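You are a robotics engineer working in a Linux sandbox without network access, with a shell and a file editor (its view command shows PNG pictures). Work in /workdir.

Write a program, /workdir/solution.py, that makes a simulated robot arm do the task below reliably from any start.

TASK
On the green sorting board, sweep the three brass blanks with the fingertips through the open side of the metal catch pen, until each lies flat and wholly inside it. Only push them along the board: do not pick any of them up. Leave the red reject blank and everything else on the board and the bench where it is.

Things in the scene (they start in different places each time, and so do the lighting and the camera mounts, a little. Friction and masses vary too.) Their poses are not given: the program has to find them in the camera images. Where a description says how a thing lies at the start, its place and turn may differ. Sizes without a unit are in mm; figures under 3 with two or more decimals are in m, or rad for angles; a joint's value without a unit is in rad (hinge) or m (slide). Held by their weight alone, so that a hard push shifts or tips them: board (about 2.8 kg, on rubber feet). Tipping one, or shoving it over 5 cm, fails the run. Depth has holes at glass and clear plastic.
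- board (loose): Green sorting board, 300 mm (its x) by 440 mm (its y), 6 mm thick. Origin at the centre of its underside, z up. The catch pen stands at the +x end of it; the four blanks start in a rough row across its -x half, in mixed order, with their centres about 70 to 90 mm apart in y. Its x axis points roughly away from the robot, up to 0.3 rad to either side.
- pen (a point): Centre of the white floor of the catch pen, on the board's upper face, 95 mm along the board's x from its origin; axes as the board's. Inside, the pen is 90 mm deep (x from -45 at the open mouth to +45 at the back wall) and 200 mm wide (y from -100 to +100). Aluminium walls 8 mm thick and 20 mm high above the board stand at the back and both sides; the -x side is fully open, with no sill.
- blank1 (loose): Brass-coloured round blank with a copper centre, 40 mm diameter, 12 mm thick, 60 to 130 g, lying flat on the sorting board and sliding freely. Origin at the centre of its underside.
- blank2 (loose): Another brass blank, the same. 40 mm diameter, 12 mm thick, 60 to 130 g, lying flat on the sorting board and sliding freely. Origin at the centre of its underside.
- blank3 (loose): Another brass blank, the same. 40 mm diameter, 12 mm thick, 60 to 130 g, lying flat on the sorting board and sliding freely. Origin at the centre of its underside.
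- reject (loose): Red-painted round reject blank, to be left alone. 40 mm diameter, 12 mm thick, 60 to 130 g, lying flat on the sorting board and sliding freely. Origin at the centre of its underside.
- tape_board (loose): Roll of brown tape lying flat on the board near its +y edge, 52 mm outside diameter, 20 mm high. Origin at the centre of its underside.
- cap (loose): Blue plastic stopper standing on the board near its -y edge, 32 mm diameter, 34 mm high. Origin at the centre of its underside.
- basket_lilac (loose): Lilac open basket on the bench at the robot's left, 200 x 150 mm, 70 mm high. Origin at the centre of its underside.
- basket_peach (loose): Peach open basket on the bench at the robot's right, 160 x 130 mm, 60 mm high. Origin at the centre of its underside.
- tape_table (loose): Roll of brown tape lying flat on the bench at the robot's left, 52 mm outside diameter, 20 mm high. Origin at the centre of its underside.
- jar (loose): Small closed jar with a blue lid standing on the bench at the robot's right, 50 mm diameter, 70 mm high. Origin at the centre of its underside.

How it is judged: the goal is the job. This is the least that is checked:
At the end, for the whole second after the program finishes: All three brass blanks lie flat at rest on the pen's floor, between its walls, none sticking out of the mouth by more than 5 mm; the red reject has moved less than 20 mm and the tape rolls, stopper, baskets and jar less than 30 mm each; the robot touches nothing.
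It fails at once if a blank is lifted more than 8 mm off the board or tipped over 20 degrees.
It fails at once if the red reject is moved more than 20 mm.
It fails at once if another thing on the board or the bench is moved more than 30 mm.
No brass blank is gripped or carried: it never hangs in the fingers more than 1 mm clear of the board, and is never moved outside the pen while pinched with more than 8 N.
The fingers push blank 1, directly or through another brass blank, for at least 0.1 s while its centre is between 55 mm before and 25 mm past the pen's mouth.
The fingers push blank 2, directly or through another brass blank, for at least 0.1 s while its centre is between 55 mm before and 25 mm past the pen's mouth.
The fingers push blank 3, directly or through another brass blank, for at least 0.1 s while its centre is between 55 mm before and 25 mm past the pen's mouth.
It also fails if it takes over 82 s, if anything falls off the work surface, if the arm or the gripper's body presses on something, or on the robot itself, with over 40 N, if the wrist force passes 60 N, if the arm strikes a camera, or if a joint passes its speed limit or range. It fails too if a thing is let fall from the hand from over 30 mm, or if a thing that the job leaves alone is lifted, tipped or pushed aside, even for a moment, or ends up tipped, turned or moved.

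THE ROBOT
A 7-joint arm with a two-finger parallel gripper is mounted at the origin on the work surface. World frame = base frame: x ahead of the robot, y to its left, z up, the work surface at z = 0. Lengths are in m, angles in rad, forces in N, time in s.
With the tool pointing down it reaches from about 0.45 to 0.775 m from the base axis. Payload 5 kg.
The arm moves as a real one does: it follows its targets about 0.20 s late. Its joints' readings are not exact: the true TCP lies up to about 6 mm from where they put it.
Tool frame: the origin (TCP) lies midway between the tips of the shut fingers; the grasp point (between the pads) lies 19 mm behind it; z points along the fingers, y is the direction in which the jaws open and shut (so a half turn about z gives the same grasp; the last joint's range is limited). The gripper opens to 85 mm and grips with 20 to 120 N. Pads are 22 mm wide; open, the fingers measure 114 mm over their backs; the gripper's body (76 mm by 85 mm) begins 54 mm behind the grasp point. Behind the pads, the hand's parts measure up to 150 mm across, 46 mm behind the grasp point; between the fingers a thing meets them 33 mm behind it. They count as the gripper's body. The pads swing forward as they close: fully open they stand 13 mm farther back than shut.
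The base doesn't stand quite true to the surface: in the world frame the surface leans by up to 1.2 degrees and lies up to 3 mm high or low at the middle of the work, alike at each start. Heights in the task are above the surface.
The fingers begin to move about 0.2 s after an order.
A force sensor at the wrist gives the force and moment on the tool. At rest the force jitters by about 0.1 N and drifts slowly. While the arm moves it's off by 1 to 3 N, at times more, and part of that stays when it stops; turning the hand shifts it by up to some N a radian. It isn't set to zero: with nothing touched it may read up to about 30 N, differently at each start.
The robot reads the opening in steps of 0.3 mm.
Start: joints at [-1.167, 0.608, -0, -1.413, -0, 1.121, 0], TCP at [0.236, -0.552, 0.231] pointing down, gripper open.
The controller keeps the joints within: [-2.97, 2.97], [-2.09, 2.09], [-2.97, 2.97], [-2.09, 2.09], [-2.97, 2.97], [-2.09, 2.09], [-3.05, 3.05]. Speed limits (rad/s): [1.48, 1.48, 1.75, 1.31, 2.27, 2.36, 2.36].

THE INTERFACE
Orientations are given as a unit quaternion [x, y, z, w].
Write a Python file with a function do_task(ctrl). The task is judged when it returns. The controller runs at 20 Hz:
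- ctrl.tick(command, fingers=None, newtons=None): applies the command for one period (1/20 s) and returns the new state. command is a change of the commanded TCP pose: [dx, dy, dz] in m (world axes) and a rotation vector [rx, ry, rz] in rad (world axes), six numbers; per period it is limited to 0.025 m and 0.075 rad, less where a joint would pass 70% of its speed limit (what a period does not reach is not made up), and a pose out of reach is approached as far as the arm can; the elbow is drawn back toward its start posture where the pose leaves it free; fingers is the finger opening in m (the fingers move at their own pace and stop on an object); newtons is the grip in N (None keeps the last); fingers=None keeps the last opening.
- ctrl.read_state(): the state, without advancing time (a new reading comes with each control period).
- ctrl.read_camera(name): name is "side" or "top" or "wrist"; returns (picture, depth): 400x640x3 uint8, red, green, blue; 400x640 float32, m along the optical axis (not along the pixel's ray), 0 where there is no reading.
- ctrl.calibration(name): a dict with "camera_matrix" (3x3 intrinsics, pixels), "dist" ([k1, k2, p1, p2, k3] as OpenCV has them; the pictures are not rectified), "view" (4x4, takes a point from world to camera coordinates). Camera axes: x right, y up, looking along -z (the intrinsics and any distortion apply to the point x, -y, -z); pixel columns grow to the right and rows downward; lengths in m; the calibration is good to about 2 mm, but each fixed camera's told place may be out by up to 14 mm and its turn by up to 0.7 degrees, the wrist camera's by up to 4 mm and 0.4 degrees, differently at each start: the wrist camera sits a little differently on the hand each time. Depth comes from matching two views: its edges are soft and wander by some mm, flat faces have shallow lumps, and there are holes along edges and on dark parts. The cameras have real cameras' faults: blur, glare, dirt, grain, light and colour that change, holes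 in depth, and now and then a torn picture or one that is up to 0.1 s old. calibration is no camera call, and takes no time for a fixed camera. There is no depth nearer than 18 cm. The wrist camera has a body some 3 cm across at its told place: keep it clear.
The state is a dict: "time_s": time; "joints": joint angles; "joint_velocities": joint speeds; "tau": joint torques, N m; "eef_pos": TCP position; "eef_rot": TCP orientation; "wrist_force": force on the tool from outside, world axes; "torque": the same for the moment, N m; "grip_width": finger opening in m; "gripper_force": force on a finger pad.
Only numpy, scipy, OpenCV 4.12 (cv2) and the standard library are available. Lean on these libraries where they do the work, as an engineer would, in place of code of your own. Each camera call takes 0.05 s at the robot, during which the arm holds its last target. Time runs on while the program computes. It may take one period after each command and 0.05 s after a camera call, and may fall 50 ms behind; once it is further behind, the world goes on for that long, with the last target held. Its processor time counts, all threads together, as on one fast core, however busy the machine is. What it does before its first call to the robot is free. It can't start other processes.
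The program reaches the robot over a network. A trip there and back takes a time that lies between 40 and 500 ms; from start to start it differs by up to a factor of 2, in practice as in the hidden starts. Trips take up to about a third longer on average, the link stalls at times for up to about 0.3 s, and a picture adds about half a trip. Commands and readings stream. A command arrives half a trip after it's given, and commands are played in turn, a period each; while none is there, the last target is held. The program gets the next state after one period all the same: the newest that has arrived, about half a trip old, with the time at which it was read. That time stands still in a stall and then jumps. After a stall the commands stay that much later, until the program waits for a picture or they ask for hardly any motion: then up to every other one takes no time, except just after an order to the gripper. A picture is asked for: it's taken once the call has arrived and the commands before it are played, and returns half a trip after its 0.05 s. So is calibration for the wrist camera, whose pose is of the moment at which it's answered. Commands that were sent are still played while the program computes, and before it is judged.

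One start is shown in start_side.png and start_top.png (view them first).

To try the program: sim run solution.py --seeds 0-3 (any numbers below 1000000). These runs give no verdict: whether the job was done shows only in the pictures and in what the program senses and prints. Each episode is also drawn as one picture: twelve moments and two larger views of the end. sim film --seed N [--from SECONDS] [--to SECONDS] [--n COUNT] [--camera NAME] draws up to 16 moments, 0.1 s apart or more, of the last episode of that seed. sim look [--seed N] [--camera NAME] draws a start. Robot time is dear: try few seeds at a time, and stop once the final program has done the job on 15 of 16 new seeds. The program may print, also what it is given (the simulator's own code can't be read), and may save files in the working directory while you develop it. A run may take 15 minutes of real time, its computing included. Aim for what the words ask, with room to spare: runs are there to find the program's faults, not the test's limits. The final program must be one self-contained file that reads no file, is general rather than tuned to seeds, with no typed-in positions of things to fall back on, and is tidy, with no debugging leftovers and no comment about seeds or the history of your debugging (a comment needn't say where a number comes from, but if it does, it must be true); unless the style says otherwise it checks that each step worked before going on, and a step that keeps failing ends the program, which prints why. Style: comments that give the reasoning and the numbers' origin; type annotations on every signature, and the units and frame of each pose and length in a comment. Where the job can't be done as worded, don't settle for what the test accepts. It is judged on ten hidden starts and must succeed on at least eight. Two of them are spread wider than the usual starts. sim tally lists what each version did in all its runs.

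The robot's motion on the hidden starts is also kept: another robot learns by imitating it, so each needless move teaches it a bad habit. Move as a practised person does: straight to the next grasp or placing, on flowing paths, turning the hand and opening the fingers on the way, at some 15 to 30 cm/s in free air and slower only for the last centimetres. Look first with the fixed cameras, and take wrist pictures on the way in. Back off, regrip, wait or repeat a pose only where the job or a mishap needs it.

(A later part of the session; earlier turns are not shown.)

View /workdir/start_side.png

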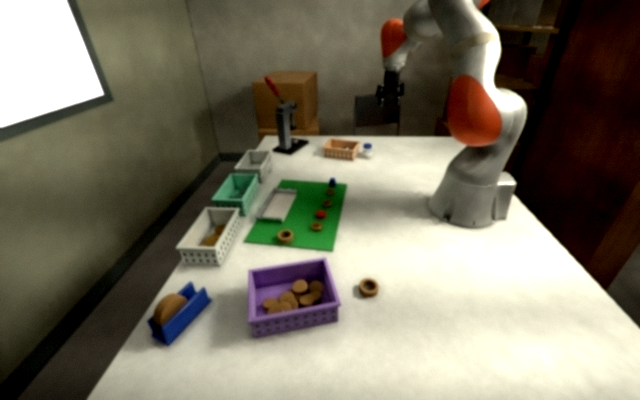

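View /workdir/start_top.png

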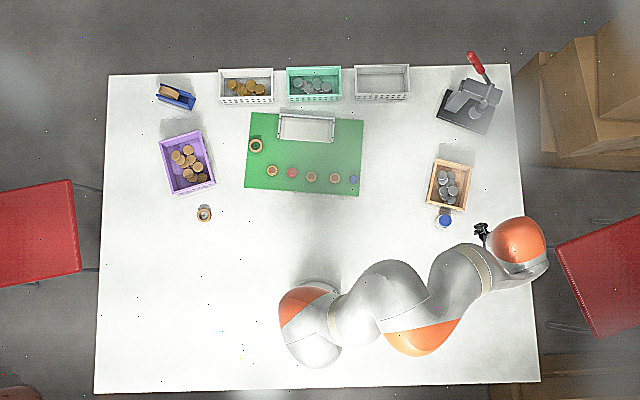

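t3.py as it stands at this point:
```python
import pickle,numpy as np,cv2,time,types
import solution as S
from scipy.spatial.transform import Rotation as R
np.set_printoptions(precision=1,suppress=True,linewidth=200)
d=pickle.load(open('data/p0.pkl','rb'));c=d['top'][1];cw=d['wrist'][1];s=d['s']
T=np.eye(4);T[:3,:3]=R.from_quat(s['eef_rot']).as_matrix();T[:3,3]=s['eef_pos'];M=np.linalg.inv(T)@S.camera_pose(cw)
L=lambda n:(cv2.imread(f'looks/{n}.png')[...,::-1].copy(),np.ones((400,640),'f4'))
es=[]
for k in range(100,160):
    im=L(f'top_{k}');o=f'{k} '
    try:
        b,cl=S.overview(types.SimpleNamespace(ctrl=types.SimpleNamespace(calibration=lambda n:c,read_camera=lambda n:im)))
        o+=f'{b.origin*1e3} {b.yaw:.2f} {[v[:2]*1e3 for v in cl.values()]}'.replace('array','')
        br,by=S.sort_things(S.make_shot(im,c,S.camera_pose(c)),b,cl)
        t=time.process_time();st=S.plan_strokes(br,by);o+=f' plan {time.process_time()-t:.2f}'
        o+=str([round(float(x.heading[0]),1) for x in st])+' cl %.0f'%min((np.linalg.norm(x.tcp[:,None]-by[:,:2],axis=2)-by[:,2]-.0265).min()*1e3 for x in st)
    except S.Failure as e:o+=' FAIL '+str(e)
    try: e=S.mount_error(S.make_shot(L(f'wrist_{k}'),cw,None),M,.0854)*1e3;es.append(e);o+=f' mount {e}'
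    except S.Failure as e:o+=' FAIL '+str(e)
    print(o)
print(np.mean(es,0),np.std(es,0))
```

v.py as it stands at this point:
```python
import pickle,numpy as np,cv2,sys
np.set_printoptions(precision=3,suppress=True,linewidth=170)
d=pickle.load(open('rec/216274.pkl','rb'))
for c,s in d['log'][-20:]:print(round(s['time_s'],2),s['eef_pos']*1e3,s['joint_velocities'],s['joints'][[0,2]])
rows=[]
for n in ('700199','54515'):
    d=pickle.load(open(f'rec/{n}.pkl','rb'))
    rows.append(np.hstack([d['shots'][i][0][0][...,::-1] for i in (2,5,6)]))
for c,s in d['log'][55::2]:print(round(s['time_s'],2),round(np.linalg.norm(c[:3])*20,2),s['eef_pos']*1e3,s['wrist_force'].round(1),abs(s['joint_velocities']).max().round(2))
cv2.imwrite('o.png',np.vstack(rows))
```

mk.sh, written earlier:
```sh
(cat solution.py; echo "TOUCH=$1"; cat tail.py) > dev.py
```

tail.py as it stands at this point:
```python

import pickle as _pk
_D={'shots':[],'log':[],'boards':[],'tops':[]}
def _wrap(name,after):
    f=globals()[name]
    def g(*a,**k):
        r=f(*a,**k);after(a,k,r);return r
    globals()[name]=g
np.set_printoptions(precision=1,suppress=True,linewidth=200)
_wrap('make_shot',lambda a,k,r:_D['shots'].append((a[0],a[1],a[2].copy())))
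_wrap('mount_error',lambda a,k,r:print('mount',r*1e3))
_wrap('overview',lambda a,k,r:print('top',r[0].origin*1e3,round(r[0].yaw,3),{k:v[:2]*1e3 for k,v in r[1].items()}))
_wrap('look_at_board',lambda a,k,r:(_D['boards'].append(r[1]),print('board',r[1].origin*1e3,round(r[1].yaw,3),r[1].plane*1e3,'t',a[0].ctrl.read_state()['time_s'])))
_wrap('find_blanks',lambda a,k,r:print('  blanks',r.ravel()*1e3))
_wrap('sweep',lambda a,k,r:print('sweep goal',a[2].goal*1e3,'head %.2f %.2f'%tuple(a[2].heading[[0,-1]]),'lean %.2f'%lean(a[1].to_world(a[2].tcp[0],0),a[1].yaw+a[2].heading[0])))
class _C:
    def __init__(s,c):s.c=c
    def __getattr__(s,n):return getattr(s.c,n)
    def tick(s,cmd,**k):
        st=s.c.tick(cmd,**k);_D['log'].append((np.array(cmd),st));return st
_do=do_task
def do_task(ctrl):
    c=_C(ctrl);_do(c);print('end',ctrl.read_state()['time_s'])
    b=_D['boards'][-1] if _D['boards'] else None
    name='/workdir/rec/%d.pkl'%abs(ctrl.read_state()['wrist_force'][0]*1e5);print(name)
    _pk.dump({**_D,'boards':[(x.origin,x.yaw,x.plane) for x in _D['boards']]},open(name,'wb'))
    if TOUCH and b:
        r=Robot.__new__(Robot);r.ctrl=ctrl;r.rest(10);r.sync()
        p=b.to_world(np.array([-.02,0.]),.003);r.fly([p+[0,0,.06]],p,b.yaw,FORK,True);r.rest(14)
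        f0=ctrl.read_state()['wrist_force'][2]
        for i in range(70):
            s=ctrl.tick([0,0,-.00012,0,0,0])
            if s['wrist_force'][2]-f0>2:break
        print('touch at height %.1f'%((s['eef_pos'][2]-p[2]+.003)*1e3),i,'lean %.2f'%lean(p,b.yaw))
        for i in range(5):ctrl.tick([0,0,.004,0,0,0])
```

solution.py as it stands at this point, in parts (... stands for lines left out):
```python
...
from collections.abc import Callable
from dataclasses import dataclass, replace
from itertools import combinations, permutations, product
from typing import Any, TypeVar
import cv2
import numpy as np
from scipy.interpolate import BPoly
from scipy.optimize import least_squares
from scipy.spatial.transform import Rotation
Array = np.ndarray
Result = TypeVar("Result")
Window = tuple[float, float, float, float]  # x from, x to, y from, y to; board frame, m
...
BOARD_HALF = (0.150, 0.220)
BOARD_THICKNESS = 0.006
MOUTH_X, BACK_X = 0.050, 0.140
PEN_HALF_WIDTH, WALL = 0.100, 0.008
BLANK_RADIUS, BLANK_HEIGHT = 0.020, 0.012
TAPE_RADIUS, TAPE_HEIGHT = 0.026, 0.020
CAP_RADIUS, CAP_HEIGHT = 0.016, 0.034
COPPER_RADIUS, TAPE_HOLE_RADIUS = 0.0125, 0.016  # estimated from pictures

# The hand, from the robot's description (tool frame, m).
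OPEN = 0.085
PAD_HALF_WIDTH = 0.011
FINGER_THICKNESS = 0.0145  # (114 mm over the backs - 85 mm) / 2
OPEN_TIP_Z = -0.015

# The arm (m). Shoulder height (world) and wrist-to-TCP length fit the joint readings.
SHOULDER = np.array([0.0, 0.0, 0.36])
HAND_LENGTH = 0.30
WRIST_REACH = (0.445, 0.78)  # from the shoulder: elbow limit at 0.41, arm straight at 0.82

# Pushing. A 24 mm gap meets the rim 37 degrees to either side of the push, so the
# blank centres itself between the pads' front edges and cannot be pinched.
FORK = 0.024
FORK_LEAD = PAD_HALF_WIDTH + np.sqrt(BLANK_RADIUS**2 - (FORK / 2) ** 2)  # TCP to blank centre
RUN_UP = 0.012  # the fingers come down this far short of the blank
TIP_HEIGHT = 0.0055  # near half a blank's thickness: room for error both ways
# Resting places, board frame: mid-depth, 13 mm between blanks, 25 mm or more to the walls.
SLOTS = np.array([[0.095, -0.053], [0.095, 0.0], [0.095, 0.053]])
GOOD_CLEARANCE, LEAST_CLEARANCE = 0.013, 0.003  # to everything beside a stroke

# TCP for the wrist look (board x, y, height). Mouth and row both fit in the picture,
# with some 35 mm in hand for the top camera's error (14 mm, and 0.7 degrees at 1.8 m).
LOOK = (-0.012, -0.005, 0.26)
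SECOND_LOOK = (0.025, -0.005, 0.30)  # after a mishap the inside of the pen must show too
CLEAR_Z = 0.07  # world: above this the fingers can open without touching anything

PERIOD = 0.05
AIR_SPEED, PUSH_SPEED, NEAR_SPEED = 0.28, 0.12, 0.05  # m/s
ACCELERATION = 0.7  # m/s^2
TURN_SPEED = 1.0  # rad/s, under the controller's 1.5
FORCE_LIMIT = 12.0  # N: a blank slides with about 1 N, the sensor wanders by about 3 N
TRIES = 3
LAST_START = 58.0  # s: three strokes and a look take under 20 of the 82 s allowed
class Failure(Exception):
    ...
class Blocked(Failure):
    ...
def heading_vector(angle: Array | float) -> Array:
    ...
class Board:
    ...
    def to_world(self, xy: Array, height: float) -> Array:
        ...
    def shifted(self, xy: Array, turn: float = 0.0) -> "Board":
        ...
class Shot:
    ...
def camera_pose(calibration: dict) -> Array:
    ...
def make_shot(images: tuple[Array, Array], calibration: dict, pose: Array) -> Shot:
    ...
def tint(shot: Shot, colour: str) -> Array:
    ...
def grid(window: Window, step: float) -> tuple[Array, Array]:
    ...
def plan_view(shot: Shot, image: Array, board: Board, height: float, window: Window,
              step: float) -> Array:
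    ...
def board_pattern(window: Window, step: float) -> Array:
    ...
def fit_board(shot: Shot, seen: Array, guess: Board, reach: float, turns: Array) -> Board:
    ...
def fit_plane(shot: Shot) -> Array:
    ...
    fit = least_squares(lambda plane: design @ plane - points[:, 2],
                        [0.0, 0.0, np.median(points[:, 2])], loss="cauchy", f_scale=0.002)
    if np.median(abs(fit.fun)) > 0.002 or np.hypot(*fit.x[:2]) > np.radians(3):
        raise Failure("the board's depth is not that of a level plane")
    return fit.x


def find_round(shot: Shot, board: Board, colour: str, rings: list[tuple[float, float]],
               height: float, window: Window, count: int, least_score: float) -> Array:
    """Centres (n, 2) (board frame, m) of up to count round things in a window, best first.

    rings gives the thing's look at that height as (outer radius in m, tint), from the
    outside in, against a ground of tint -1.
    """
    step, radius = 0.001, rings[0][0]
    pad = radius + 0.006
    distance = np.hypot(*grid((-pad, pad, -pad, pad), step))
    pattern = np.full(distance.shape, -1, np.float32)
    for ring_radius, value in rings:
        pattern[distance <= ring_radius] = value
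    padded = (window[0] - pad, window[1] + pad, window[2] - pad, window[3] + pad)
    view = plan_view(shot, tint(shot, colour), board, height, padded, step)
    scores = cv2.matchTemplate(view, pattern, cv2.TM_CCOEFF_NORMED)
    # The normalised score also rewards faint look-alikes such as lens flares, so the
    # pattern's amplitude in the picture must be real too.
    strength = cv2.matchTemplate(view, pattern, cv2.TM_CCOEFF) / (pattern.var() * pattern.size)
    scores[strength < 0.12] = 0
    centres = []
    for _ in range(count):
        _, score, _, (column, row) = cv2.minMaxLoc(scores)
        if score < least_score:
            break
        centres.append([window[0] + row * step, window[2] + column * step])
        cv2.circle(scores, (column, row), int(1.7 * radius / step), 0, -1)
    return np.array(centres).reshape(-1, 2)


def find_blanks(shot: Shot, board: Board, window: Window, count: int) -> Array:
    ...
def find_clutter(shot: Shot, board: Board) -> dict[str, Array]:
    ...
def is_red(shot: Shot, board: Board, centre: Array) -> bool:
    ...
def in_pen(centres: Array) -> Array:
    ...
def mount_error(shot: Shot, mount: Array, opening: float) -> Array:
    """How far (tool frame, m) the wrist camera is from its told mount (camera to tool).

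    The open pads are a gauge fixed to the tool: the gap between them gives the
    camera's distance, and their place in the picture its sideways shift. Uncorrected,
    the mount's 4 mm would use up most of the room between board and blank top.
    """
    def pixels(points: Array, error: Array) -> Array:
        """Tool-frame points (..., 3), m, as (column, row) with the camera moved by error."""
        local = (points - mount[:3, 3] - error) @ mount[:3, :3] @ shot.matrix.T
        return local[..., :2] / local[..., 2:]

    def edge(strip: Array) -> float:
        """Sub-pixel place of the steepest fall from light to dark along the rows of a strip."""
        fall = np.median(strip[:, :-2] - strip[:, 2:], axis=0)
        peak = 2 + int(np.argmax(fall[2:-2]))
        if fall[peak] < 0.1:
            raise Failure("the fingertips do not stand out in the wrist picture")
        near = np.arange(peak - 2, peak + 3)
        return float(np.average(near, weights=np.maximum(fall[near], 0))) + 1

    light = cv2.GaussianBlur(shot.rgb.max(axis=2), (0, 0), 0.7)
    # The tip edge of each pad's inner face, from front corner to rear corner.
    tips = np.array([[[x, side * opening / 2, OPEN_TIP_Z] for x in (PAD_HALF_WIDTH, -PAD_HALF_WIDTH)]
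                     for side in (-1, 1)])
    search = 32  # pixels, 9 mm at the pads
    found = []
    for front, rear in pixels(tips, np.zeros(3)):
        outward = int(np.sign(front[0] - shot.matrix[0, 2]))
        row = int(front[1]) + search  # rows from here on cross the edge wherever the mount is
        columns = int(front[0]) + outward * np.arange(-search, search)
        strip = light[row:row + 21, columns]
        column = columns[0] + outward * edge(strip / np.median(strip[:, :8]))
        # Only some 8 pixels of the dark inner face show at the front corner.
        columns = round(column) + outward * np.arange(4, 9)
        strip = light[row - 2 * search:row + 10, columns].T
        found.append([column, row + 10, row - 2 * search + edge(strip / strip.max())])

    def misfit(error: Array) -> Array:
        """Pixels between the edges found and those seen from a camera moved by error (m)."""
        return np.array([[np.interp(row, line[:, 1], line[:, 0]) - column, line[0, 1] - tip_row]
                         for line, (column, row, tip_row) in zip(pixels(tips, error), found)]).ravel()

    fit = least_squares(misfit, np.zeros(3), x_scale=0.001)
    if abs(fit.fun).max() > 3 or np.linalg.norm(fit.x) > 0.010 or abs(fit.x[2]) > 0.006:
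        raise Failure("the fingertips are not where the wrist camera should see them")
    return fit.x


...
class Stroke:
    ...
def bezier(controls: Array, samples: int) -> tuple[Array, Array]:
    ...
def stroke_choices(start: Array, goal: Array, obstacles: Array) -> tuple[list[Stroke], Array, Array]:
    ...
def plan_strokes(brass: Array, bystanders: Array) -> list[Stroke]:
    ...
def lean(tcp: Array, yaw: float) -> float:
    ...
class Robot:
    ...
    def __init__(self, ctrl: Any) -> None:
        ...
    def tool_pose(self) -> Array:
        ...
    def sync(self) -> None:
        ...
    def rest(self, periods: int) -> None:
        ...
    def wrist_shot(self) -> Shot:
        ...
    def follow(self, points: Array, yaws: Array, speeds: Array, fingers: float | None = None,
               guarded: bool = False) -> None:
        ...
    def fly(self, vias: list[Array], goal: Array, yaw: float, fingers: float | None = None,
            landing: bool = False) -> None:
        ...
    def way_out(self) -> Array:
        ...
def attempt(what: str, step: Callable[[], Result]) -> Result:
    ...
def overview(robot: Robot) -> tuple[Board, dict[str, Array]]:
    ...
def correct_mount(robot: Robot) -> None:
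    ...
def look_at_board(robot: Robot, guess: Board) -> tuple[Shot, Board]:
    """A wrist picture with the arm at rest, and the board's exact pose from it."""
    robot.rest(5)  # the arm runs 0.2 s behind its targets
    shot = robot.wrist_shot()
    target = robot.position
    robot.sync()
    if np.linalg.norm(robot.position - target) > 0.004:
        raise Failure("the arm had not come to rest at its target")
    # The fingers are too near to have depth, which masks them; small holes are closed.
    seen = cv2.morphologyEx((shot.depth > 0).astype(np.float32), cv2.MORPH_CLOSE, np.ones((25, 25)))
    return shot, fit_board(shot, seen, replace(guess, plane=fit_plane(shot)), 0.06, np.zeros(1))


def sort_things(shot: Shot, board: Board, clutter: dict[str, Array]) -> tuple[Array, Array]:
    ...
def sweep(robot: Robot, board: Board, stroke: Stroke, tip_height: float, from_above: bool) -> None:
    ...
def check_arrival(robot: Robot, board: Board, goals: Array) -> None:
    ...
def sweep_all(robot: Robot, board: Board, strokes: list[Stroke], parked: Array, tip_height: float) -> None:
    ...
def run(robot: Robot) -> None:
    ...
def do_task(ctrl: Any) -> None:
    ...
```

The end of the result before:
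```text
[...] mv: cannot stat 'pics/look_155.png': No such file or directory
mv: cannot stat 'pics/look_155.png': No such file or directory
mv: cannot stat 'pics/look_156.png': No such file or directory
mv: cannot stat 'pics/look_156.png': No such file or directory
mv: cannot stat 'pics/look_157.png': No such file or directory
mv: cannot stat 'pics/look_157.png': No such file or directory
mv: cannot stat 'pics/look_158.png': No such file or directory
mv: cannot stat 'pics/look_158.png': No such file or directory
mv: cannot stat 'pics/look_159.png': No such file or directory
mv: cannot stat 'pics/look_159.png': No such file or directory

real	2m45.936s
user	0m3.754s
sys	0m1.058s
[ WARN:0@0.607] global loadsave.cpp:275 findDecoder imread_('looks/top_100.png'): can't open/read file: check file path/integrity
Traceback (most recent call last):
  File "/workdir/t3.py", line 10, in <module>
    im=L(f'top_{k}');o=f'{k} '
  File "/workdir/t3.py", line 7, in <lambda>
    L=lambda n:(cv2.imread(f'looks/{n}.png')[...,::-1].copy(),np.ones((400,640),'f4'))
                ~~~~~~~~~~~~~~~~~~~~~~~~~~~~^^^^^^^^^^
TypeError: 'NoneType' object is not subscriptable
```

```bash
cd /workdir; ls pics | grep look | sed 's/[^0-9]//g' | sort -n | tr '\n' ' '; ls looks; python3 - <<'E'
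import glob,re,os,shutil
f=sorted(glob.glob('pics/look_*.png'),key=lambda x:int(re.findall(r'\d+',x)[0]))[12:]
print(len(f))
if len(f)==120:
    for i,x in enumerate(f): shutil.copy(x,f"looks/{['top','wrist'][i%2]}_{100+i//2}.png")
E
OMP_NUM_THREADS=1 python3 t3.py
```

```text
1 2 3 4 5 6 7 8 9 10 11 12 13 14 15 16 17 18 19 20 21 22 23 24 25 26 27 28 29 30 31 32 33 34 35 36 37 38 39 40 41 42 43 44 45 46 47 48 49 50 51 52 53 54 55 56 57 58 59 60 61 62 63 64 65 66 67 68 69 70 71 72 73 74 75 76 77 78 79 80 81 82 83 84 85 86 87 88 89 90 91 92 93 94 95 96 97 98 99 100 101 102 103 104 105 106 107 108 109 110 111 112 113 114 115 116 117 118 119 120 121 122 123 124 125 126 127 128 129 130 131 132 120
100 [579.6 -77.7] -0.27 [([-28., 185.]), ([  34., -195.])] plan 0.01[0.6, -0.3, -0.8] cl 19 mount [5.5 1.6 0.9]
101 [649.2 -18.1] 0.03 [([-100.,  187.]), ([  29., -197.])] plan 0.01[0.1, 0.3, 0.6] cl 37 mount [4.7 0.9 1.6]
102 [522.9  92.3] -0.11 [([ 17., 182.]), ([ -83., -196.])] plan 0.01[0.5, -0.3, -0.7] cl 15 mount [ 1.7  1.8 -3.4]
103 [586.4 -45.2] 0.21 [([ 66., 188.]), ([ -77., -198.])] plan 0.01[-0.1, -0.3, -0.6] cl 36 mount [ 4.7 -0.5  0.1]
104 [540.6  11.7] -0.24 [([ 36., 186.]), ([ -71., -197.])] plan 0.01[-0.4, 0.2, 0.7] cl 15 mount [5.  2.2 1.2]
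105 [533.9 167.4] -0.02 [([ 58., 187.]), ([  42., -198.])] plan 0.01[-0.5, 0.3, 0.8] cl 31 mount [ 2.3 -2.1  0.6]
106 [568.3 -57.1] -0.01 [([-23., 184.]), ([  35., -193.])] plan 0.01[-0.5, 0.3, 0.6] cl 20 mount [2.7 0.8 1.7]
107 [589.3  12. ] 0.13 [([ -2., 184.]), ([  73., -196.])] plan 0.01[0.6, -0.2, -0.6] cl 21 mount [ 3.1  0.3 -1.3]
108 [537.1 -88.6] -0.13 [([-89., 190.]), ([  24., -193.])] plan 0.01[-0.1, -0.2, -0.5] cl 13 mount [ 5.9  1.7 -1.7]
109 [524.9 120.9] -0.14 [([ 50., 190.]), ([  77., -196.])] plan 0.01[-0.1, -0.2, -0.7] cl 42 mount [ 2.1 -2.4  0.5]
110 [553.5  27.5] -0.01 [([-12., 189.]), ([   8., -193.])] plan 0.01[0.5, -0.2, -0.7] cl 20 mount [5.2 1.3 2.1]
111 [602.9   4.9] 0.09 [([ 70., 186.]), ([ -57., -197.])] plan 0.01[-0.5, 0.3, 0.8] cl 23 mount [4.3 0.6 0.7]
112 [598.6 -39.3] -0.31 [([-63., 188.]), ([  -8., -195.])] plan 0.01[-0.1, -0.3, -0.7] cl 18 mount [ 2.5 -1.   1.1]
113 [579.8 -76.1] 0.05 [([ 92., 187.]), ([  -7., -191.])] plan 0.01[-0.6, 0.2, 0.6] cl 23 mount [-0.4  0.9  0.5]
114 [ 612.1 -172. ] 0.09 [([-21., 188.]), ([  -2., -200.])] plan 0.01[-0.5, 0.3, 0.7] cl 26 mount [ 4.5  1.2 -2. ]
115 [583.9  10.5] 0.19 [([ 77., 188.]), ([-110., -196.])] plan 0.01[0.5, -0.2, -0.8] cl 15 mount [ 1.6  1.4 -4. ]
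116 [538.   56.4] 0.28 [([-70., 191.]), ([ -41., -194.])] plan 0.01[0.1, 0.2, 0.7] cl 30 mount [-0.   3.5 -0.8]
117 [ 554.7 -160.1] -0.10 [([ 36., 188.]), ([-101., -193.])] plan 0.01[-0.1, -0.3, -0.7] cl 34 mount [ 1.7  1.1 -3.2]
118 [566.2  57.5] -0.16 [([  3., 184.]), ([   2., -194.])] plan 0.01[0.6, -0.2, -0.7] cl 28 mount [ 2.6  2.5 -1.2]
119 [586.3  33.2] -0.22 [([ 26., 186.]), ([  35., -197.])] plan 0.01[0.1, 0.2, 0.6] cl 27 mount [6.8 0.4 2.1]
120 [ 548.4 -114. ] 0.09 [([-25., 184.]), ([  21., -194.])] plan 0.01[0.5, -0.2, -0.6] cl 18 mount [ 2.5  3.3 -1. ]
121 [555.8  35. ] 0.05 [([ 59., 186.]), ([  26., -193.])] plan 0.01[-0.1, -0.3, -0.7] cl 22 mount [ 0.8 -1.2  1.5]
122 [594.2 -96.3] -0.17 [([-38., 187.]), ([ -51., -190.])] plan 0.01[-0.5, 0.2, 0.8] cl 21 mount [ 4.4  0.7 -2.4]
123 [583.5 -21.9] -0.21 [([ -6., 185.]), ([ -12., -191.])] plan 0.01[0.1, 0.2, 0.6] cl 32 mount [3.6 1.8 1.6]
124 [539.6  26.2] 0.14 [([-26., 187.]), ([ -80., -196.])] plan 0.01[-0.6, 0.3, 0.7] cl 20 mount [ 5.6  1.1 -1.5]
125 [568.7 -15.8] -0.18 [([-105.,  186.]), ([  56., -196.])] plan 0.01[0.5, -0.3, -0.3] cl 14 mount [ 3.  -0.2  0.3]
126 [573.7  -4.9] 0.28 [([ 77., 189.]), ([ -18., -190.])] plan 0.01[-0.5, 0.3, 0.7] cl 26 mount [3.9 2.7 0.2]
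127 [570.9 -84.1] 0.22 [([ 58., 185.]), ([  58., -195.])] plan 0.01[0.1, 0.3, 0.7] cl 33 mount [ 4.3  2.5 -1.6]
128 [642.7   0.1] -0.07 [([  1., 189.]), ([  11., -197.])] plan 0.01[-0.1, -0.3, -0.7] cl 31 mount [ 0.3 -0.9  0.4]
129 [568.9 -72.1] 0.25 [([ 80., 186.]), ([ -98., -190.])] plan 0.01[-0.1, -0.2, -0.7] cl 26 mount [ 4.6  2.9 -0.9]
130 [ 593.3 -136.8] -0.09 [([ 62., 184.]), ([ -97., -191.])] plan 0.01[-0.1, -0.2, -0.7] cl 25 mount [ 4.9 -2.1 -0.3]
131 [ 615.7 -124.2] -0.24 [([ 22., 188.]), ([  60., -193.])] plan 0.01[0.1, 0.2, 0.6] cl 31 mount [ 1.5  2.7 -0.8]
132 [566.9 -41.8] 0.24 [([-63., 188.]), ([  -4., -195.])] plan 0.01[0.5, -0.3, -0.7] cl 12 mount [ 2.8 -0.3  1.5]
133 [577.5 -87.6] 0.04 [([-53., 185.]), ([ -73., -189.])] plan 0.01[-0.1, -0.2, -0.7] cl 16 mount [0.8 1.3 1.3]
134 [589.6 -31.2] 0.16 [([-12., 185.]), ([  84., -193.])] plan 0.01[0.5, -0.2, -0.6] cl 20 mount [ 1.1  3.9 -1.4]
135 [546.  -52.8] 0.29 [([-63., 187.]), ([  96., -191.])] plan 0.01[0.1, 0.3, 0.7] cl 27 mount [ 4.1  2.6 -3.8]
136 [570.9  12.7] -0.08 [([-87., 189.]), ([  48., -198.])] plan 0.01[0.1, 0.2, 0.8] cl 28 mount [ 2.   4.4 -1.6]
137 [636.6  16.3] 0.08 [([-15., 185.]), ([-103., -197.])] plan 0.01[0.1, 0.2, 0.6] cl 16 mount [-0.3 -0.  -0.7]
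138 [577.6 -56.7] 0.27 [([-100.,  186.]), ([  78., -189.])] plan 0.01[-0.2, 0.2, 0.8] cl 8 mount [1.6 6.  0.2]
139 [555.6 -36.5] -0.30 [([-51., 187.]), ([  50., -198.])] plan 0.01[0.6, -0.3, -0.8] cl 14 mount [5.  2.3 2. ]
140 [613.3 118.3] -0.18 [([ 71., 187.]), ([ -45., -197.])] plan 0.01[0.6, -0.2, -0.6] cl 25 mount [2.8 2.3 1.2]
141 [554.1  69.4] -0.20 [([-76., 189.]), ([  85., -197.])] plan 0.01[-0.5, 0.2, 0.7] cl 18 mount [5.1 0.3 2.9]
142 [570.8 -80.9] 0.27 [([-101.,  192.]), ([  38., -193.])] plan 0.01[0.1, 0.2, 0.7] cl 24 mount [ 5.6 -0.   0.6]
143 [567.2  36.6] 0.10 [([-44., 187.]), ([ -22., -197.])] plan 0.01[0.1, 0.3, 0.7] cl 29 mount [ 3.8  0.7 -2.2]
144 [ 538.  -188.5] -0.24 [([-93., 185.]), ([  -6., -192.])] plan 0.01[0.6, -0.2, -0.3] cl 10 mount [ 2.7  2.2 -3.8]
145 [588.9  36.2] -0.21 [([-84., 189.]), ([  69., -192.])] plan 0.01[0.1, 0.2, 0.8] cl 26 mount [4.9 0.8 3. ]
146 [547.7 -73.4] -0.11 [([-101.,  188.]), ([ -80., -196.])] plan 0.01[0.6, -0.2, -0.2] cl 11 mount [ 5.1 -2.2  0.1]
147 [565.2 -46.7] 0.03 [([-90., 187.]), ([ -22., -191.])] plan 0.01[0.6, -0.2, -0.3] cl 11 mount [ 3.3  0.4 -3.2]
148 [575.  -75.5] 0.11 [([ 83., 187.]), ([  97., -196.])] plan 0.01[0.5, -0.3, -0.7] cl 17 mount [0.9 1.7 0.7]
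149 [515.9 -31.3] 0.11 [([-66., 185.]), ([   0., -195.])] plan 0.01[0.5, -0.3, -0.4] cl 8 mount [3.4 2.6 3.5]
150 [614.2 136.5] -0.13 [([ 65., 187.]), ([ -38., -199.])] plan 0.01[0.5, -0.3, -0.7] cl 24 mount [ 3.4  0.9 -2. ]
151 [559.8 -86.1] 0.07 [([-107.,  183.]), ([  23., -196.])] plan 0.01[0.0, 0.2, 0.7] cl 7 mount [4.1 3.5 2.1]
152 [ 566.5 -152.6] 0.03 [([-104.,  184.]), ([ -85., -197.])] plan 0.01[0.5, -0.3, 0.0] cl 8 mount [ 1.5 -0.2  2.7]
153 [564.2 -72.8] 0.18 [([ 11., 185.]), ([ -28., -191.])] plan 0.01[-0.5, 0.3, 0.6] cl 19 mount [2.2 0.5 1.1]
154 [540.3 -15.5] -0.21 [([ 84., 185.]), ([ -94., -195.])] plan 0.01[0.4, -0.3, -0.7] cl 14 mount [3.5 2.7 0.3]
155 [552.3 134.4] 0.06 [([ 38., 189.]), ([ -18., -198.])] plan 0.01[-0.1, -0.2, -0.6] cl 29 mount [ 4.4  1.6 -2.6]
156 [ 559.8 -196.4] -0.24 [([-73., 186.]), ([  26., -191.])] plan 0.01[0.5, -0.3, -0.6] cl 14 mount [ 5.   0.3 -0.9]
157 [577.3  84.8] -0.20 [([ -2., 186.]), ([  36., -192.])] plan 0.01[-0.1, -0.3, -0.8] cl 32 mount [ 3.1  3.8 -0.4]
158 [617.8 -49.9] 0.04 [([-96., 187.]), ([  61., -198.])] plan 0.01[0.5, -0.2, -0.3] cl 8 mount [ 4.6 -0.8  0.4]
159 [ 564.8 -125. ] -0.13 [([-62., 184.]), ([ -56., -188.])] plan 0.01[-0.1, -0.2, -0.5] cl 8 mount [ 1.   4.  -2.7]
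[ 3.2  1.2 -0.2] [1.7 1.7 1.9]
```

```bash
cd /workdir; sed -i 's/np.linalg.norm(fit.x) > 0.010 or abs(fit.x\[2\]) > 0.006/np.linalg.norm(fit.x) > 0.012 or abs(fit.x[2]) > 0.007/' solution.py; sh mk.sh 1; sim run dev.py --seeds 1,101,115,149,152
```

```text
seed 1: ran (23.62 s, 0.05 s of it while the program computed)
  peaks (forces smoothed over 0.04 s; joint_speed as a share of its limit): {'wrist_N': 23.34, 'joint_speed': 0.54}
  printed:
    top [489.1 139.6] 0.267 {'tape': array([ -9., 190.]), 'stopper': array([   3., -197.])}
    mount [4.6 4.  0.9]
    board [499.9 119.5] 0.272 [-0.9 17.5  3. ] t 4.45
      blanks [ -90.   44.  -83.  -45.  -90. -121.  -95.  119.]
    sweep goal [95. 53.] head 0.10 0.00 lean 0.19
      blanks [92. 53.]
    sweep goal [95.  0.] head 0.30 0.15 lean 0.15
      blanks [93.  0.]
    sweep goal [ 95. -53.] head 0.70 0.15 lean 0.10
      blanks [ 92. -53.]
      blanks [96. 55.]
      blanks [96.  1.]
      blanks [ 96. -52.]
    Done: all three brass blanks are in the pen.
    end 17.9083
    /workdir/rec/264300.pkl
    touch at height 0.2 31 lean 0.00
seed 101: ran (25.73 s, 0.06 s of it while the program computed)
  peaks (forces smoothed over 0.04 s; joint_speed as a share of its limit): {'wrist_N': 26.85, 'joint_speed': 0.64}
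  printed:
    top [624.1   5.1] 0.054 {'tape': array([-100.,  186.]), 'stopper': array([  29., -196.])}
    mount [4.7 0.9 1.6]
    board [622.5  16.8] 0.057 [ 0.2 18.1  6.1] t 4.7167
      blanks [ -91. -115.  -70.  -43.  -86.   34.  -87.  117.]
    sweep goal [95. 53.] head 0.10 0.15 lean 0.00
      blanks [94. 53.]
    sweep goal [95.  0.] head 0.30 0.15 lean 0.00
      blanks [95.  0.]
    sweep goal [ 95. -53.] head 0.60 0.15 lean 0.00
      blanks [ 95. -53.]
      blanks [96. 53.]
      blanks [96.  1.]
      blanks [ 96. -52.]
    Done: all three brass blanks are in the pen.
    end 18.5917
    /workdir/rec/1586196.pkl
    touch at height -2.8 58 lean 0.00
seed 115: ran (25.1 s, 0.06 s of it while the program computed)
  peaks (forces smoothed over 0.04 s; joint_speed as a share of its limit): {'wrist_N': 29.85, 'joint_speed': 0.63}
  printed:
    top [551.5  17.7] 0.187 {'tape': array([ 77., 187.]), 'stopper': array([-109., -195.])}
    mount [ 1.6  1.4 -4. ]
    board [556.8  28.6] 0.203 [ 6.6 20.8  1.6] t 4.3833
      blanks [ -86.   36.  -80.  124. -101. -124.  -93.  -40.]
    sweep goal [ 95. -53.] head 0.50 0.00 lean 0.00
      blanks [ 93. -53.]
    sweep goal [95.  0.] head -0.20 -0.15 lean 0.05
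      blanks [94.  1.]
    sweep goal [95. 53.] head -0.80 -0.15 lean 0.00
      blanks [95. 54.]
      blanks [ 96. -52.]
      blanks [96.  1.]
      blanks [97. 54.]
    Done: all three brass blanks are in the pen.
    end 18.2417
    /workdir/rec/242388.pkl
    touch at height -1.9 51 lean 0.00
seed 149: ran (23.23 s, 0.05 s of it while the program computed)
  peaks (forces smoothed over 0.04 s; joint_speed as a share of its limit): {'wrist_N': 22.78, 'joint_speed': 0.55}
  printed:
    top [496.7  -7.8] 0.137 {'tape': array([-67., 186.]), 'stopper': array([   1., -198.])}
    mount [3.4 2.6 3.5]
    board [506.7  -2.2] 0.147 [-2.1 17.1  4. ] t 3.95
      blanks [ -71.   44.  -87. -124.  -75.  126.  -79.  -40.]
    sweep goal [ 95. -53.] head 0.60 0.00 lean 0.01
      blanks [ 92. -53.]
    sweep goal [95.  0.] head -0.30 -0.15 lean 0.16
      blanks [93.  1.]
    sweep goal [95. 53.] head -0.40 -0.15 lean 0.18
      blanks [92. 54.]
      blanks [ 95. -53.]
      blanks [95.  0.]
      blanks [95. 53.]
    Done: all three brass blanks are in the pen.
    end 17.5333
    /workdir/rec/234353.pkl
    touch at height 0.2 31 lean 0.00
seed 152: ran (23.32 s, 0.06 s of it while the program computed)
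  peaks (forces smoothed over 0.04 s; joint_speed as a share of its limit): {'wrist_N': 16.1, 'joint_speed': 0.64}
  printed:
    top [ 510.8 -130.5] 0.018 {'tape': array([-103.,  184.]), 'stopper': array([ -85., -198.])}
    mount [ 1.5 -0.2  2.7]
    board [ 548.2 -127.2] 0.02 [ 6.2 17.1  1.7] t 3.4917
      blanks [ -70.  123.  -75.   44.  -82. -117.  -88.  -38.]
    sweep goal [ 95. -53.] head 0.50 0.00 lean 0.00
      blanks [ 93. -53.]
    sweep goal [95.  0.] head -0.30 -0.15 lean 0.01
      blanks [93.  1.]
    sweep goal [95. 53.] head 0.10 0.15 lean 0.02
      blanks [94. 54.]
      blanks [ 95. -51.]
      blanks [96.  1.]
      blanks [97. 54.]
    Done: all three brass blanks are in the pen.
    end 17.0083
    /workdir/rec/1835542.pkl
    touch at height -1.5 44 lean 0.00
seed 1 drawn, picture: /workdir/pics/film_12_1.png
seed 101 drawn, picture: /workdir/pics/film_12_101.png
seed 115 drawn, picture: /workdir/pics/film_12_115.png
seed 149 drawn, picture: /workdir/pics/film_12_149.png
seed 152 drawn, picture: /workdir/pics/film_12_152.png
5 run
```

```bash
cd /workdir; cat > v.py <<'E'
import pickle,numpy as np,cv2,solution as S
ims=[]
for n,t in [(700199,1.7),(54515,.1),(264300,.2),(1586196,-2.8),(242388,-1.9),(234353,.2),(1835542,-1.5)]:
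    d=pickle.load(open(f'rec/{n}.pkl','rb'));sh=S.make_shot(*d['shots'][2]);b=S.Board(*d['boards'][0])
    W=(-.12,.04,-.24,.24);v=S.plan_view(sh,sh.rgb,b,0,W,.0005);p=np.median(v,0);y=S.grid(W,.0005)[1][0]
    o=[]
    for ch in (0,1,2):
        g=abs(np.gradient(cv2.GaussianBlur(p[None,:,ch],(0,0),1.5)[0]));e=[]
        for s in(-1,1):
            m=np.nonzero(abs(y-s*.22)<.006)[0];k=m[g[m].argmax()];e.append(np.average(y[k-3:k+4],weights=g[k-3:k+4]))
        o.append(e[1]-e[0])
    print(n,t,np.round(np.array(o)*1e3,1),'implied dz',round((1-.44/o[0])*400,1))
    ims.append(d['shots'][2][0][0][...,::-1])
cv2.imwrite('o.png',np.vstack([np.hstack(ims[1:4]),np.hstack(ims[4:7])]))
E
python3 v.py
```

View /workdir/o.png

```bash
cd /workdir; sim film --seed 149 --from 12.5 --to 15.5 --n 12 --camera wrist
```

```text
700199 1.7 [442.6 443.  440.9] implied dz 2.4
54515 0.1 [441.  440.2 438.5] implied dz 0.9
264300 0.2 [445.5 444.6 443.8] implied dz 4.9
1586196 -2.8 [437.8 437.7 436.4] implied dz -2.0
242388 -1.9 [439.  438.5 436.9] implied dz -0.9
234353 0.2 [443.1 443.  440.1] implied dz 2.8
1835542 -1.5 [439.1 439.5 437.5] implied dz -0.8
```

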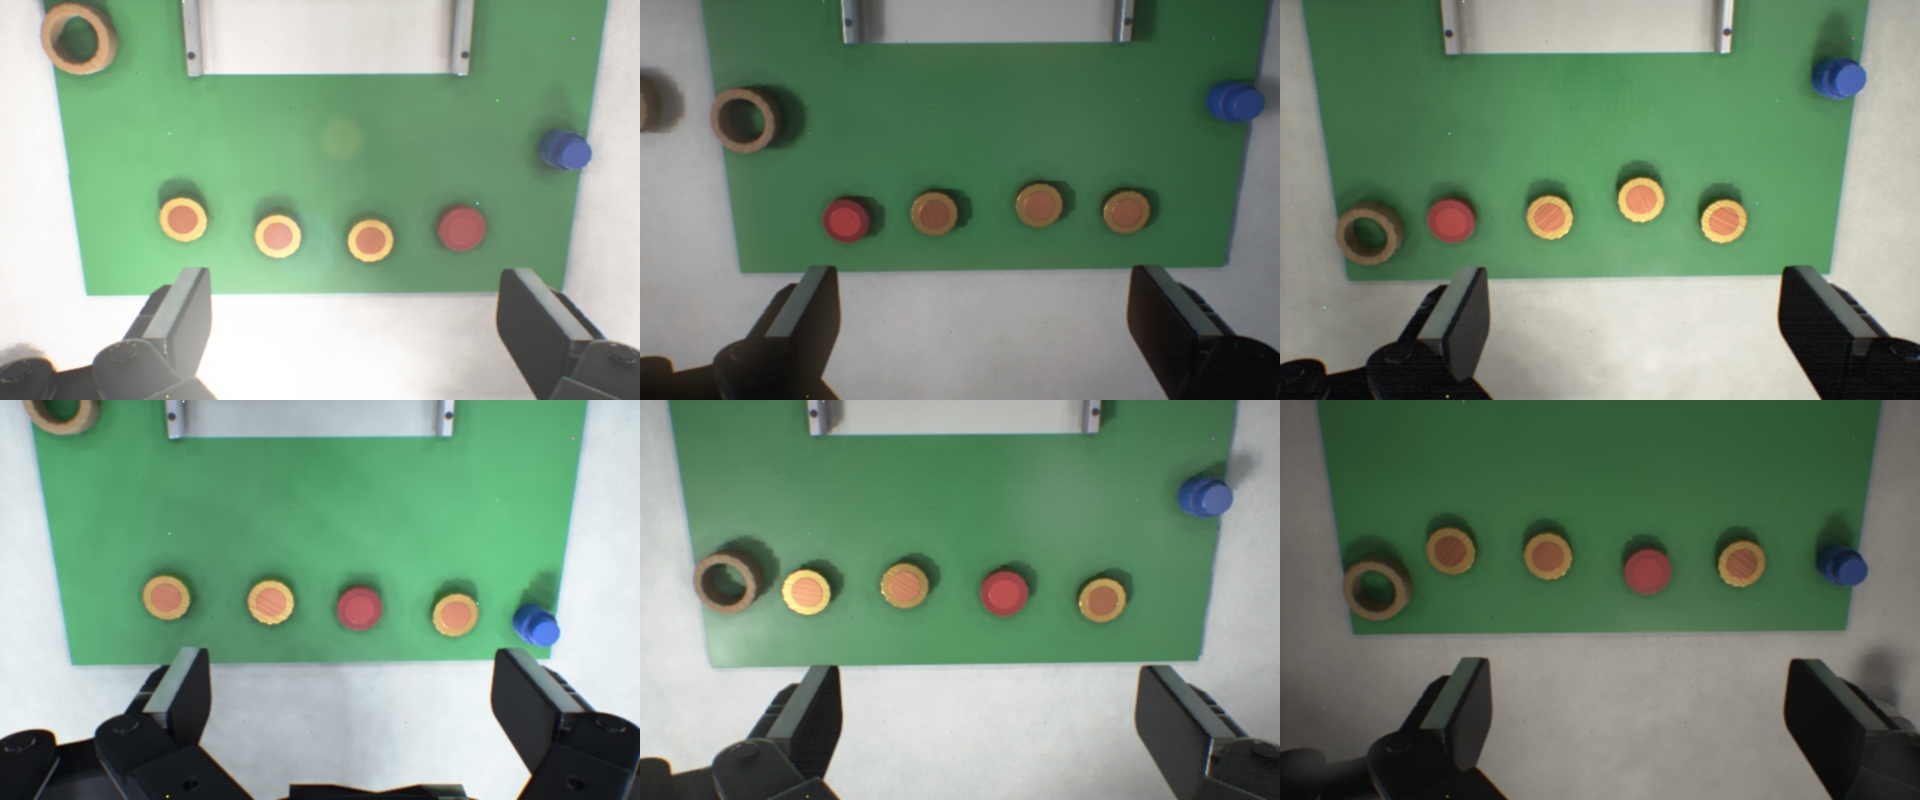

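```text
picture: /workdir/pics/part_0_149.png
```

View /workdir/pics/part_0_149.png

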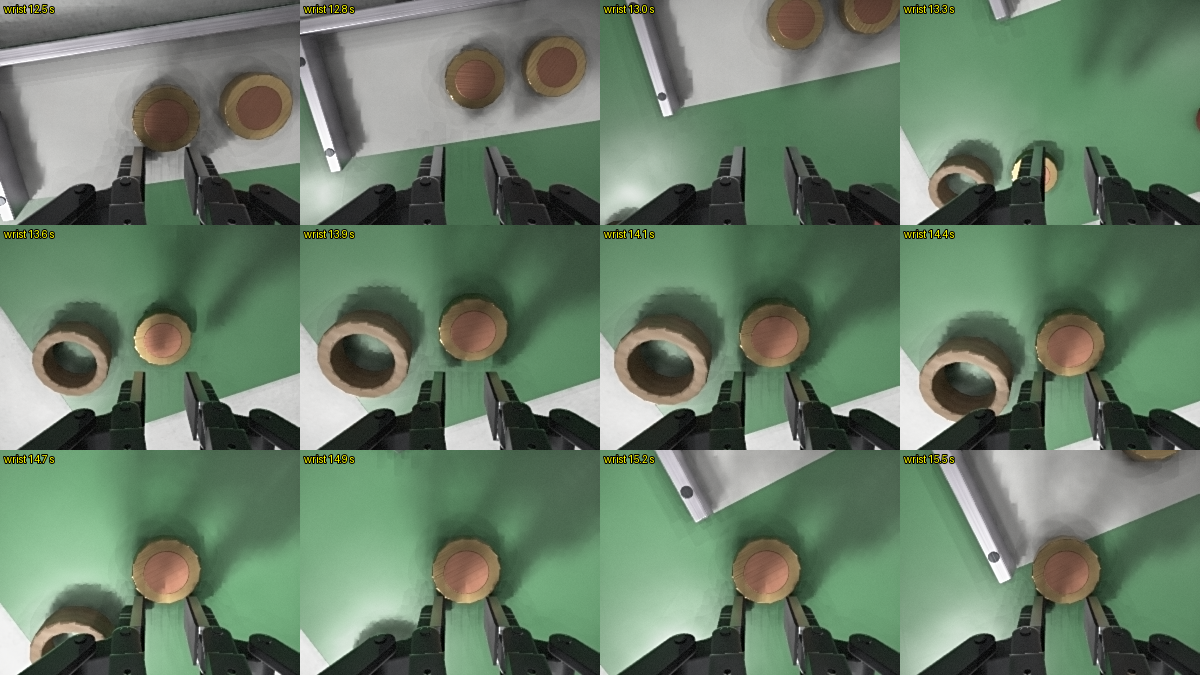

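```bash
cd /workdir; cat > v.py <<'E'
import pickle,numpy as np,cv2,solution as S
for n,t in [(700199,1.7),(54515,.1),(264300,.2),(1586196,-2.8),(242388,-1.9),(234353,.2),(1835542,-1.5)]:
    d=pickle.load(open(f'rec/{n}.pkl','rb'));sh=S.make_shot(*d['shots'][2]);b=S.Board(*d['boards'][0])
    r,g,bl=cv2.split(sh.rgb);o=[]
    for im in (S.tint(sh,'green'),g-(r+bl)/2,g-r):
        w=0
        for s in(-1,1):
            W=(-.12,.04,s*.22-.012,s*.22+.012);v=S.plan_view(sh,im,b,0,W,.0005)[:,::s]
            p=np.median(v,0);p=(p-p[-6:].mean())/(p[:6].mean()-p[-6:].mean())
            w+=.208+(p.clip(0,1).sum()-.5)*.0005
        o.append((1-.44/w)*400)
    print(n,t,np.round(o,1),np.round(t-np.array(o),1))
E
python3 v.py
```

```text
700199 1.7 [1.  1.2 2.8] [ 0.7  0.5 -1.1]
54515 0.1 [-1.6 -0.7  1.8] [ 1.7  0.8 -1.7]
264300 0.2 [-1.3 -0.4  1.6] [ 1.5  0.6 -1.4]
1586196 -2.8 [-2.5 -3.3 -0.8] [-0.3  0.5 -2. ]
242388 -1.9 [-3.8 -2.1  0.2] [ 1.9  0.2 -2.1]
234353 0.2 [-2.3 -0.7  2.2] [ 2.5  0.9 -2. ]
1835542 -1.5 [-0.7 -2.  -0.1] [-0.8  0.5 -1.4]
```

```bash
cd /workdir; python3 - <<'E'
s=open('solution.py').read()
def rep(a,b):
    global s
    assert s.count(a)==1,a
    s=s.replace(a,b)
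rep("OPEN_TIP_Z = -0.015\n","OPEN_TIP_Z = -0.015  # 13 mm as described, plus 2 mm found by comparing sight with touch\n")
rep("TIP_HEIGHT = 0.0055  # near half a blank's thickness: room for error both ways","TIP_HEIGHT = BLANK_HEIGHT / 2  # equal room for error above and below")
rep("""Mouth and row both fit in the picture,
# with some 35 mm in hand for the top camera's error (14 mm, and 0.7 degrees at 1.8 m).""","""The picture holds the row, the board's
# sides, and the mouth or the near edge, even with the top camera's worst error of some
# 35 mm (14 mm, and 0.7 degrees at 1.8 m).""")
rep('''def find_round(''','''def rescale_depth(shot: Shot, seen: Array, board: Board) -> Board:
    """Correct the board's height with its known width as a ruler; seen as in fit_board.

    Depth is off by some 0.5 %, which is 2 mm from the look pose. A plane put too far
    away makes the board come out too wide by the same share.
    """
    r, g, b = cv2.split(shot.rgb)
    green = g - (r + b) / 2  # linear in the colours, so that blur does not move the edge
    step, band, width = 0.0005, 0.012, 0.0
    for side in (-1, 1):
        window = (-0.12, 0.04, side * BOARD_HALF[1] - band, side * BOARD_HALF[1] + band)
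        rows = plan_view(shot, seen, board, 0.0, window, step).min(axis=1) > 0.99
        if rows.mean() < 0.6:
            return board  # the depth alone is good enough to try with
        profile = np.median(plan_view(shot, green, board, 0.0, window, step)[rows], axis=0)[::side]
        inside, outside = profile[:6].mean(), profile[-6:].mean()
        share = np.clip((profile - outside) / max(inside - outside, 1e-3), 0, 1)
        width += BOARD_HALF[1] - band + (share.sum() - 0.5) * step
    error = 1 - 2 * BOARD_HALF[1] / width
    if abs(error) > 0.012:
        return board  # more than depth errs by: an edge is partly hidden
    distance = shot.pose[2, 3] - board.plane @ np.append(shot.pose[:2, 3], 1)
    return replace(board, plane=board.plane + [0.0, 0.0, error * distance])


def find_round(''')
rep("""    return shot, fit_board(shot, seen, replace(guess, plane=fit_plane(shot)), 0.06, np.zeros(1))
""","""    board = fit_board(shot, seen, replace(guess, plane=fit_plane(shot)), 0.06, np.zeros(1))
    return shot, rescale_depth(shot, seen, board)
""")
open('solution.py','w').write(s)
t=open('tail.py').read()
t=t.replace("class _C:","_wrap('rescale_depth',lambda a,k,r:print('rescale %.1f'%((r.plane-a[2].plane)[2]*1e3)))\nclass _C:")
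t=t.replace("    if TOUCH and b:","""    if TOUCH==2:
        r=Robot(ctrl);P=_D['shots'][2][2]@np.linalg.inv(_M[0]);r.mount=_M[0];r.rest(4);r.sync()
        r.fly([],P[:3,3],np.arctan2(P[1,0],P[0,0]),OPEN);r.rest(12);s1=r.wrist_shot();s0=make_shot(*_D['shots'][2]);b0=_D['boards'][0]
        for s in (s0,s1):
            cs=find_round(s,b0,'red',[(.02,.3),(.0125,1)],.012,(-.14,0,-.16,.16),4,.6)
            print('bystanders',{k:v[:2]*1e3 for k,v in find_clutter(s,b0).items()},[c*1e3 for c in cs if is_red(s,b0,c)])
    if TOUCH in (1,2) and b:""")
t=t.replace("_do=do_task","""_M=[]
_wrap('correct_mount',lambda a,k,r:_M.append(a[0].mount.copy()))
if TOUCH==3:
    _sw=sweep;_n=[0]
    def sweep(robot,board,stroke,h,from_above):
        _n[0]+=1
        if _n[0]==2: stroke=replace(stroke,tcp=stroke.tcp[:18],heading=stroke.heading[:18])
        _sw(robot,board,stroke,h,from_above)
_do=do_task""")
open('tail.py','w').write(t)
E
sh mk.sh 2; sim run dev.py --seeds 151,159,138;  sh mk.sh 3; sim run dev.py --seeds 150
```

```text
seed 151: ran (27.27 s, 0.05 s of it while the program computed)
  peaks (forces smoothed over 0.04 s; joint_speed as a share of its limit): {'wrist_N': 24.68, 'joint_speed': 0.51}
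  printed:
    top [549.7 -64.1] 0.117 {'tape': array([-107.,  187.]), 'stopper': array([  24., -199.])}
    mount [4.1 3.5 2.1]
    rescale -1.8
    board [560.3 -63.5] 0.12 [ 0.5 20.4  2.3] t 4.4
      blanks [ -79.  126.  -87.  -40.  -87. -122.  -82.   39.]
    sweep goal [95. 53.] head 0.00 0.00 lean 0.04
      blanks [94. 54.]
    sweep goal [95.  0.] head 0.20 0.15 lean 0.00
      blanks [93.  0.]
    sweep goal [ 95. -53.] head 0.70 0.15 lean 0.00
      blanks [ 95. -53.]
      blanks [98. 55.]
      blanks [97.  1.]
      blanks [ 97. -52.]
    Done: all three brass blanks are in the pen.
    end 18.9083
    /workdir/rec/208474.pkl
    bystanders {'tape': array([-104.,  187.]), 'stopper': array([  23., -203.])} [array([-82.,  39.])]
    bystanders {'tape': array([-105.,  185.]), 'stopper': array([  21., -204.])} [array([-83.,  38.])]
    touch at height 1.0 25 lean 0.00
seed 159: ran (25.34 s, 0.1 s of it while the program computed)
  peaks (forces smoothed over 0.04 s; joint_speed as a share of its limit): {'wrist_N': 15.99, 'joint_speed': 0.61}
  printed:
    top [ 555.2 -103.7] -0.131 {'tape': array([-62., 185.]), 'stopper': array([ -56., -191.])}
    mount [ 1.   4.  -2.7]
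    rescale -1.1
    board [574.6 -96.6] -0.126 [ 3.5 20.7  1.4] t 3.5333
      blanks [ -95.   40.  -78.  126.  -96.  -42.  -70. -121.]
    sweep goal [ 95. -53.] head -0.10 0.00 lean 0.00
      blanks [ 92. -53.]
    sweep goal [95.  0.] head -0.20 -0.15 lean 0.00
      blanks [91.  1.]
    sweep goal [95. 53.] head -0.50 -0.15 lean 0.00
      blanks [91. 54.]
      blanks [ 95. -53.]
      blanks [95.  0.]
      blanks [96. 54.]
    Done: all three brass blanks are in the pen.
    end 17.175
    /workdir/rec/661039.pkl
    bystanders {'tape': array([-59., 186.]), 'stopper': array([ -57., -193.])} [array([ -70., -121.])]
    bystanders {'tape': array([-60., 185.]), 'stopper': array([ -58., -195.])} [array([ -71., -122.])]
    touch at height 0.5 27 lean 0.00
seed 138: ran (26.08 s, 0.11 s of it while the program computed)
  peaks (forces smoothed over 0.04 s; joint_speed as a share of its limit): {'wrist_N': 18.88, 'joint_speed': 0.63}
  printed:
    top [570.2 -63.9] 0.266 {'tape': array([-101.,  188.]), 'stopper': array([  79., -191.])}
    mount [1.6 6.  0.2]
    rescale -3.5
    board [568.  -53.2] 0.244 [ 2.  24.3  2. ] t 4.0333
      blanks [ -93.  123.  -72. -121.  -97.  -40.  -94.   37.]
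    sweep goal [ 95. -53.] head 0.60 0.00 lean 0.00
      blanks [ 92. -53.]
    sweep goal [95.  0.] head 0.40 -0.15 lean 0.00
      blanks [92.  0.]
    sweep goal [95. 53.] head 0.00 0.00 lean 0.10
      blanks [92. 54.]
      blanks [ 95. -53.]
      blanks [96.  1.]
      blanks [96. 54.]
    Done: all three brass blanks are in the pen.
    end 17.9
    /workdir/rec/27690.pkl
    bystanders {'tape': array([-101.,  187.]), 'stopper': array([  81., -191.])} [array([-94.,  37.])]
    bystanders {'tape': array([-102.,  186.]), 'stopper': array([  79., -191.])} [array([-95.,  36.])]
    touch at height 0.8 26 lean 0.00
seed 138 drawn, picture: /workdir/pics/film_15_138.png
seed 151 drawn, picture: /workdir/pics/film_15_151.png
seed 159 drawn, picture: /workdir/pics/film_15_159.png
3 run
seed 150: ran (25.07 s, 0.15 s of it while the program computed)
  peaks (forces smoothed over 0.04 s; joint_speed as a share of its limit): {'wrist_N': 1.56, 'joint_speed': 0.47}
  printed:
    top [592.1 137.5] -0.107 {'tape': array([ 65., 186.]), 'stopper': array([ -38., -197.])}
    mount [ 3.4  0.9 -2. ]
    rescale 0.9
    board [596.2 154.1] -0.097 [ 5.1 18.9 -0.1] t 4.5833
      blanks [ -85.  122.  -72.   43.  -80. -118.  -90.  -42.]
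    sweep goal [ 95. -53.] head 0.50 0.00 lean 0.00
      blanks [ 93. -53.]
    sweep goal [95.  0.] head -0.30 -0.26 lean 0.00
      blanks []
    checking the stroke: no blank is in the pen at y = 0 mm
      blanks []
    checking the stroke: no blank is in the pen at y = 0 mm
      blanks []
    checking the stroke: no blank is in the pen at y = 0 mm
    sweeping: checking the stroke failed 3 times: no blank is in the pen at y = 0 mm
    rescale 1.3
    board [595.6 152. ] -0.105 [ 3.9 19.   1.6] t 14.6667
      blanks [ 98. -50.  23.  19. -86. 121. -90. -43.]
    sweep goal [95.  0.] head -0.30 -0.15 lean -0.00
      blanks [93.  1.]
    sweep goal [95. 53.] head -0.70 -0.15 lean 0.00
      blanks [92. 54.]
      blanks [ 97. -50.]
      blanks [96.  0.]
      blanks [96. 53.]
    Done: all three brass blanks are in the pen.
    end 23.6333
    /workdir/rec/60497.pkl
seed 150 drawn, picture: /workdir/pics/film_16_150.png
1 run
```

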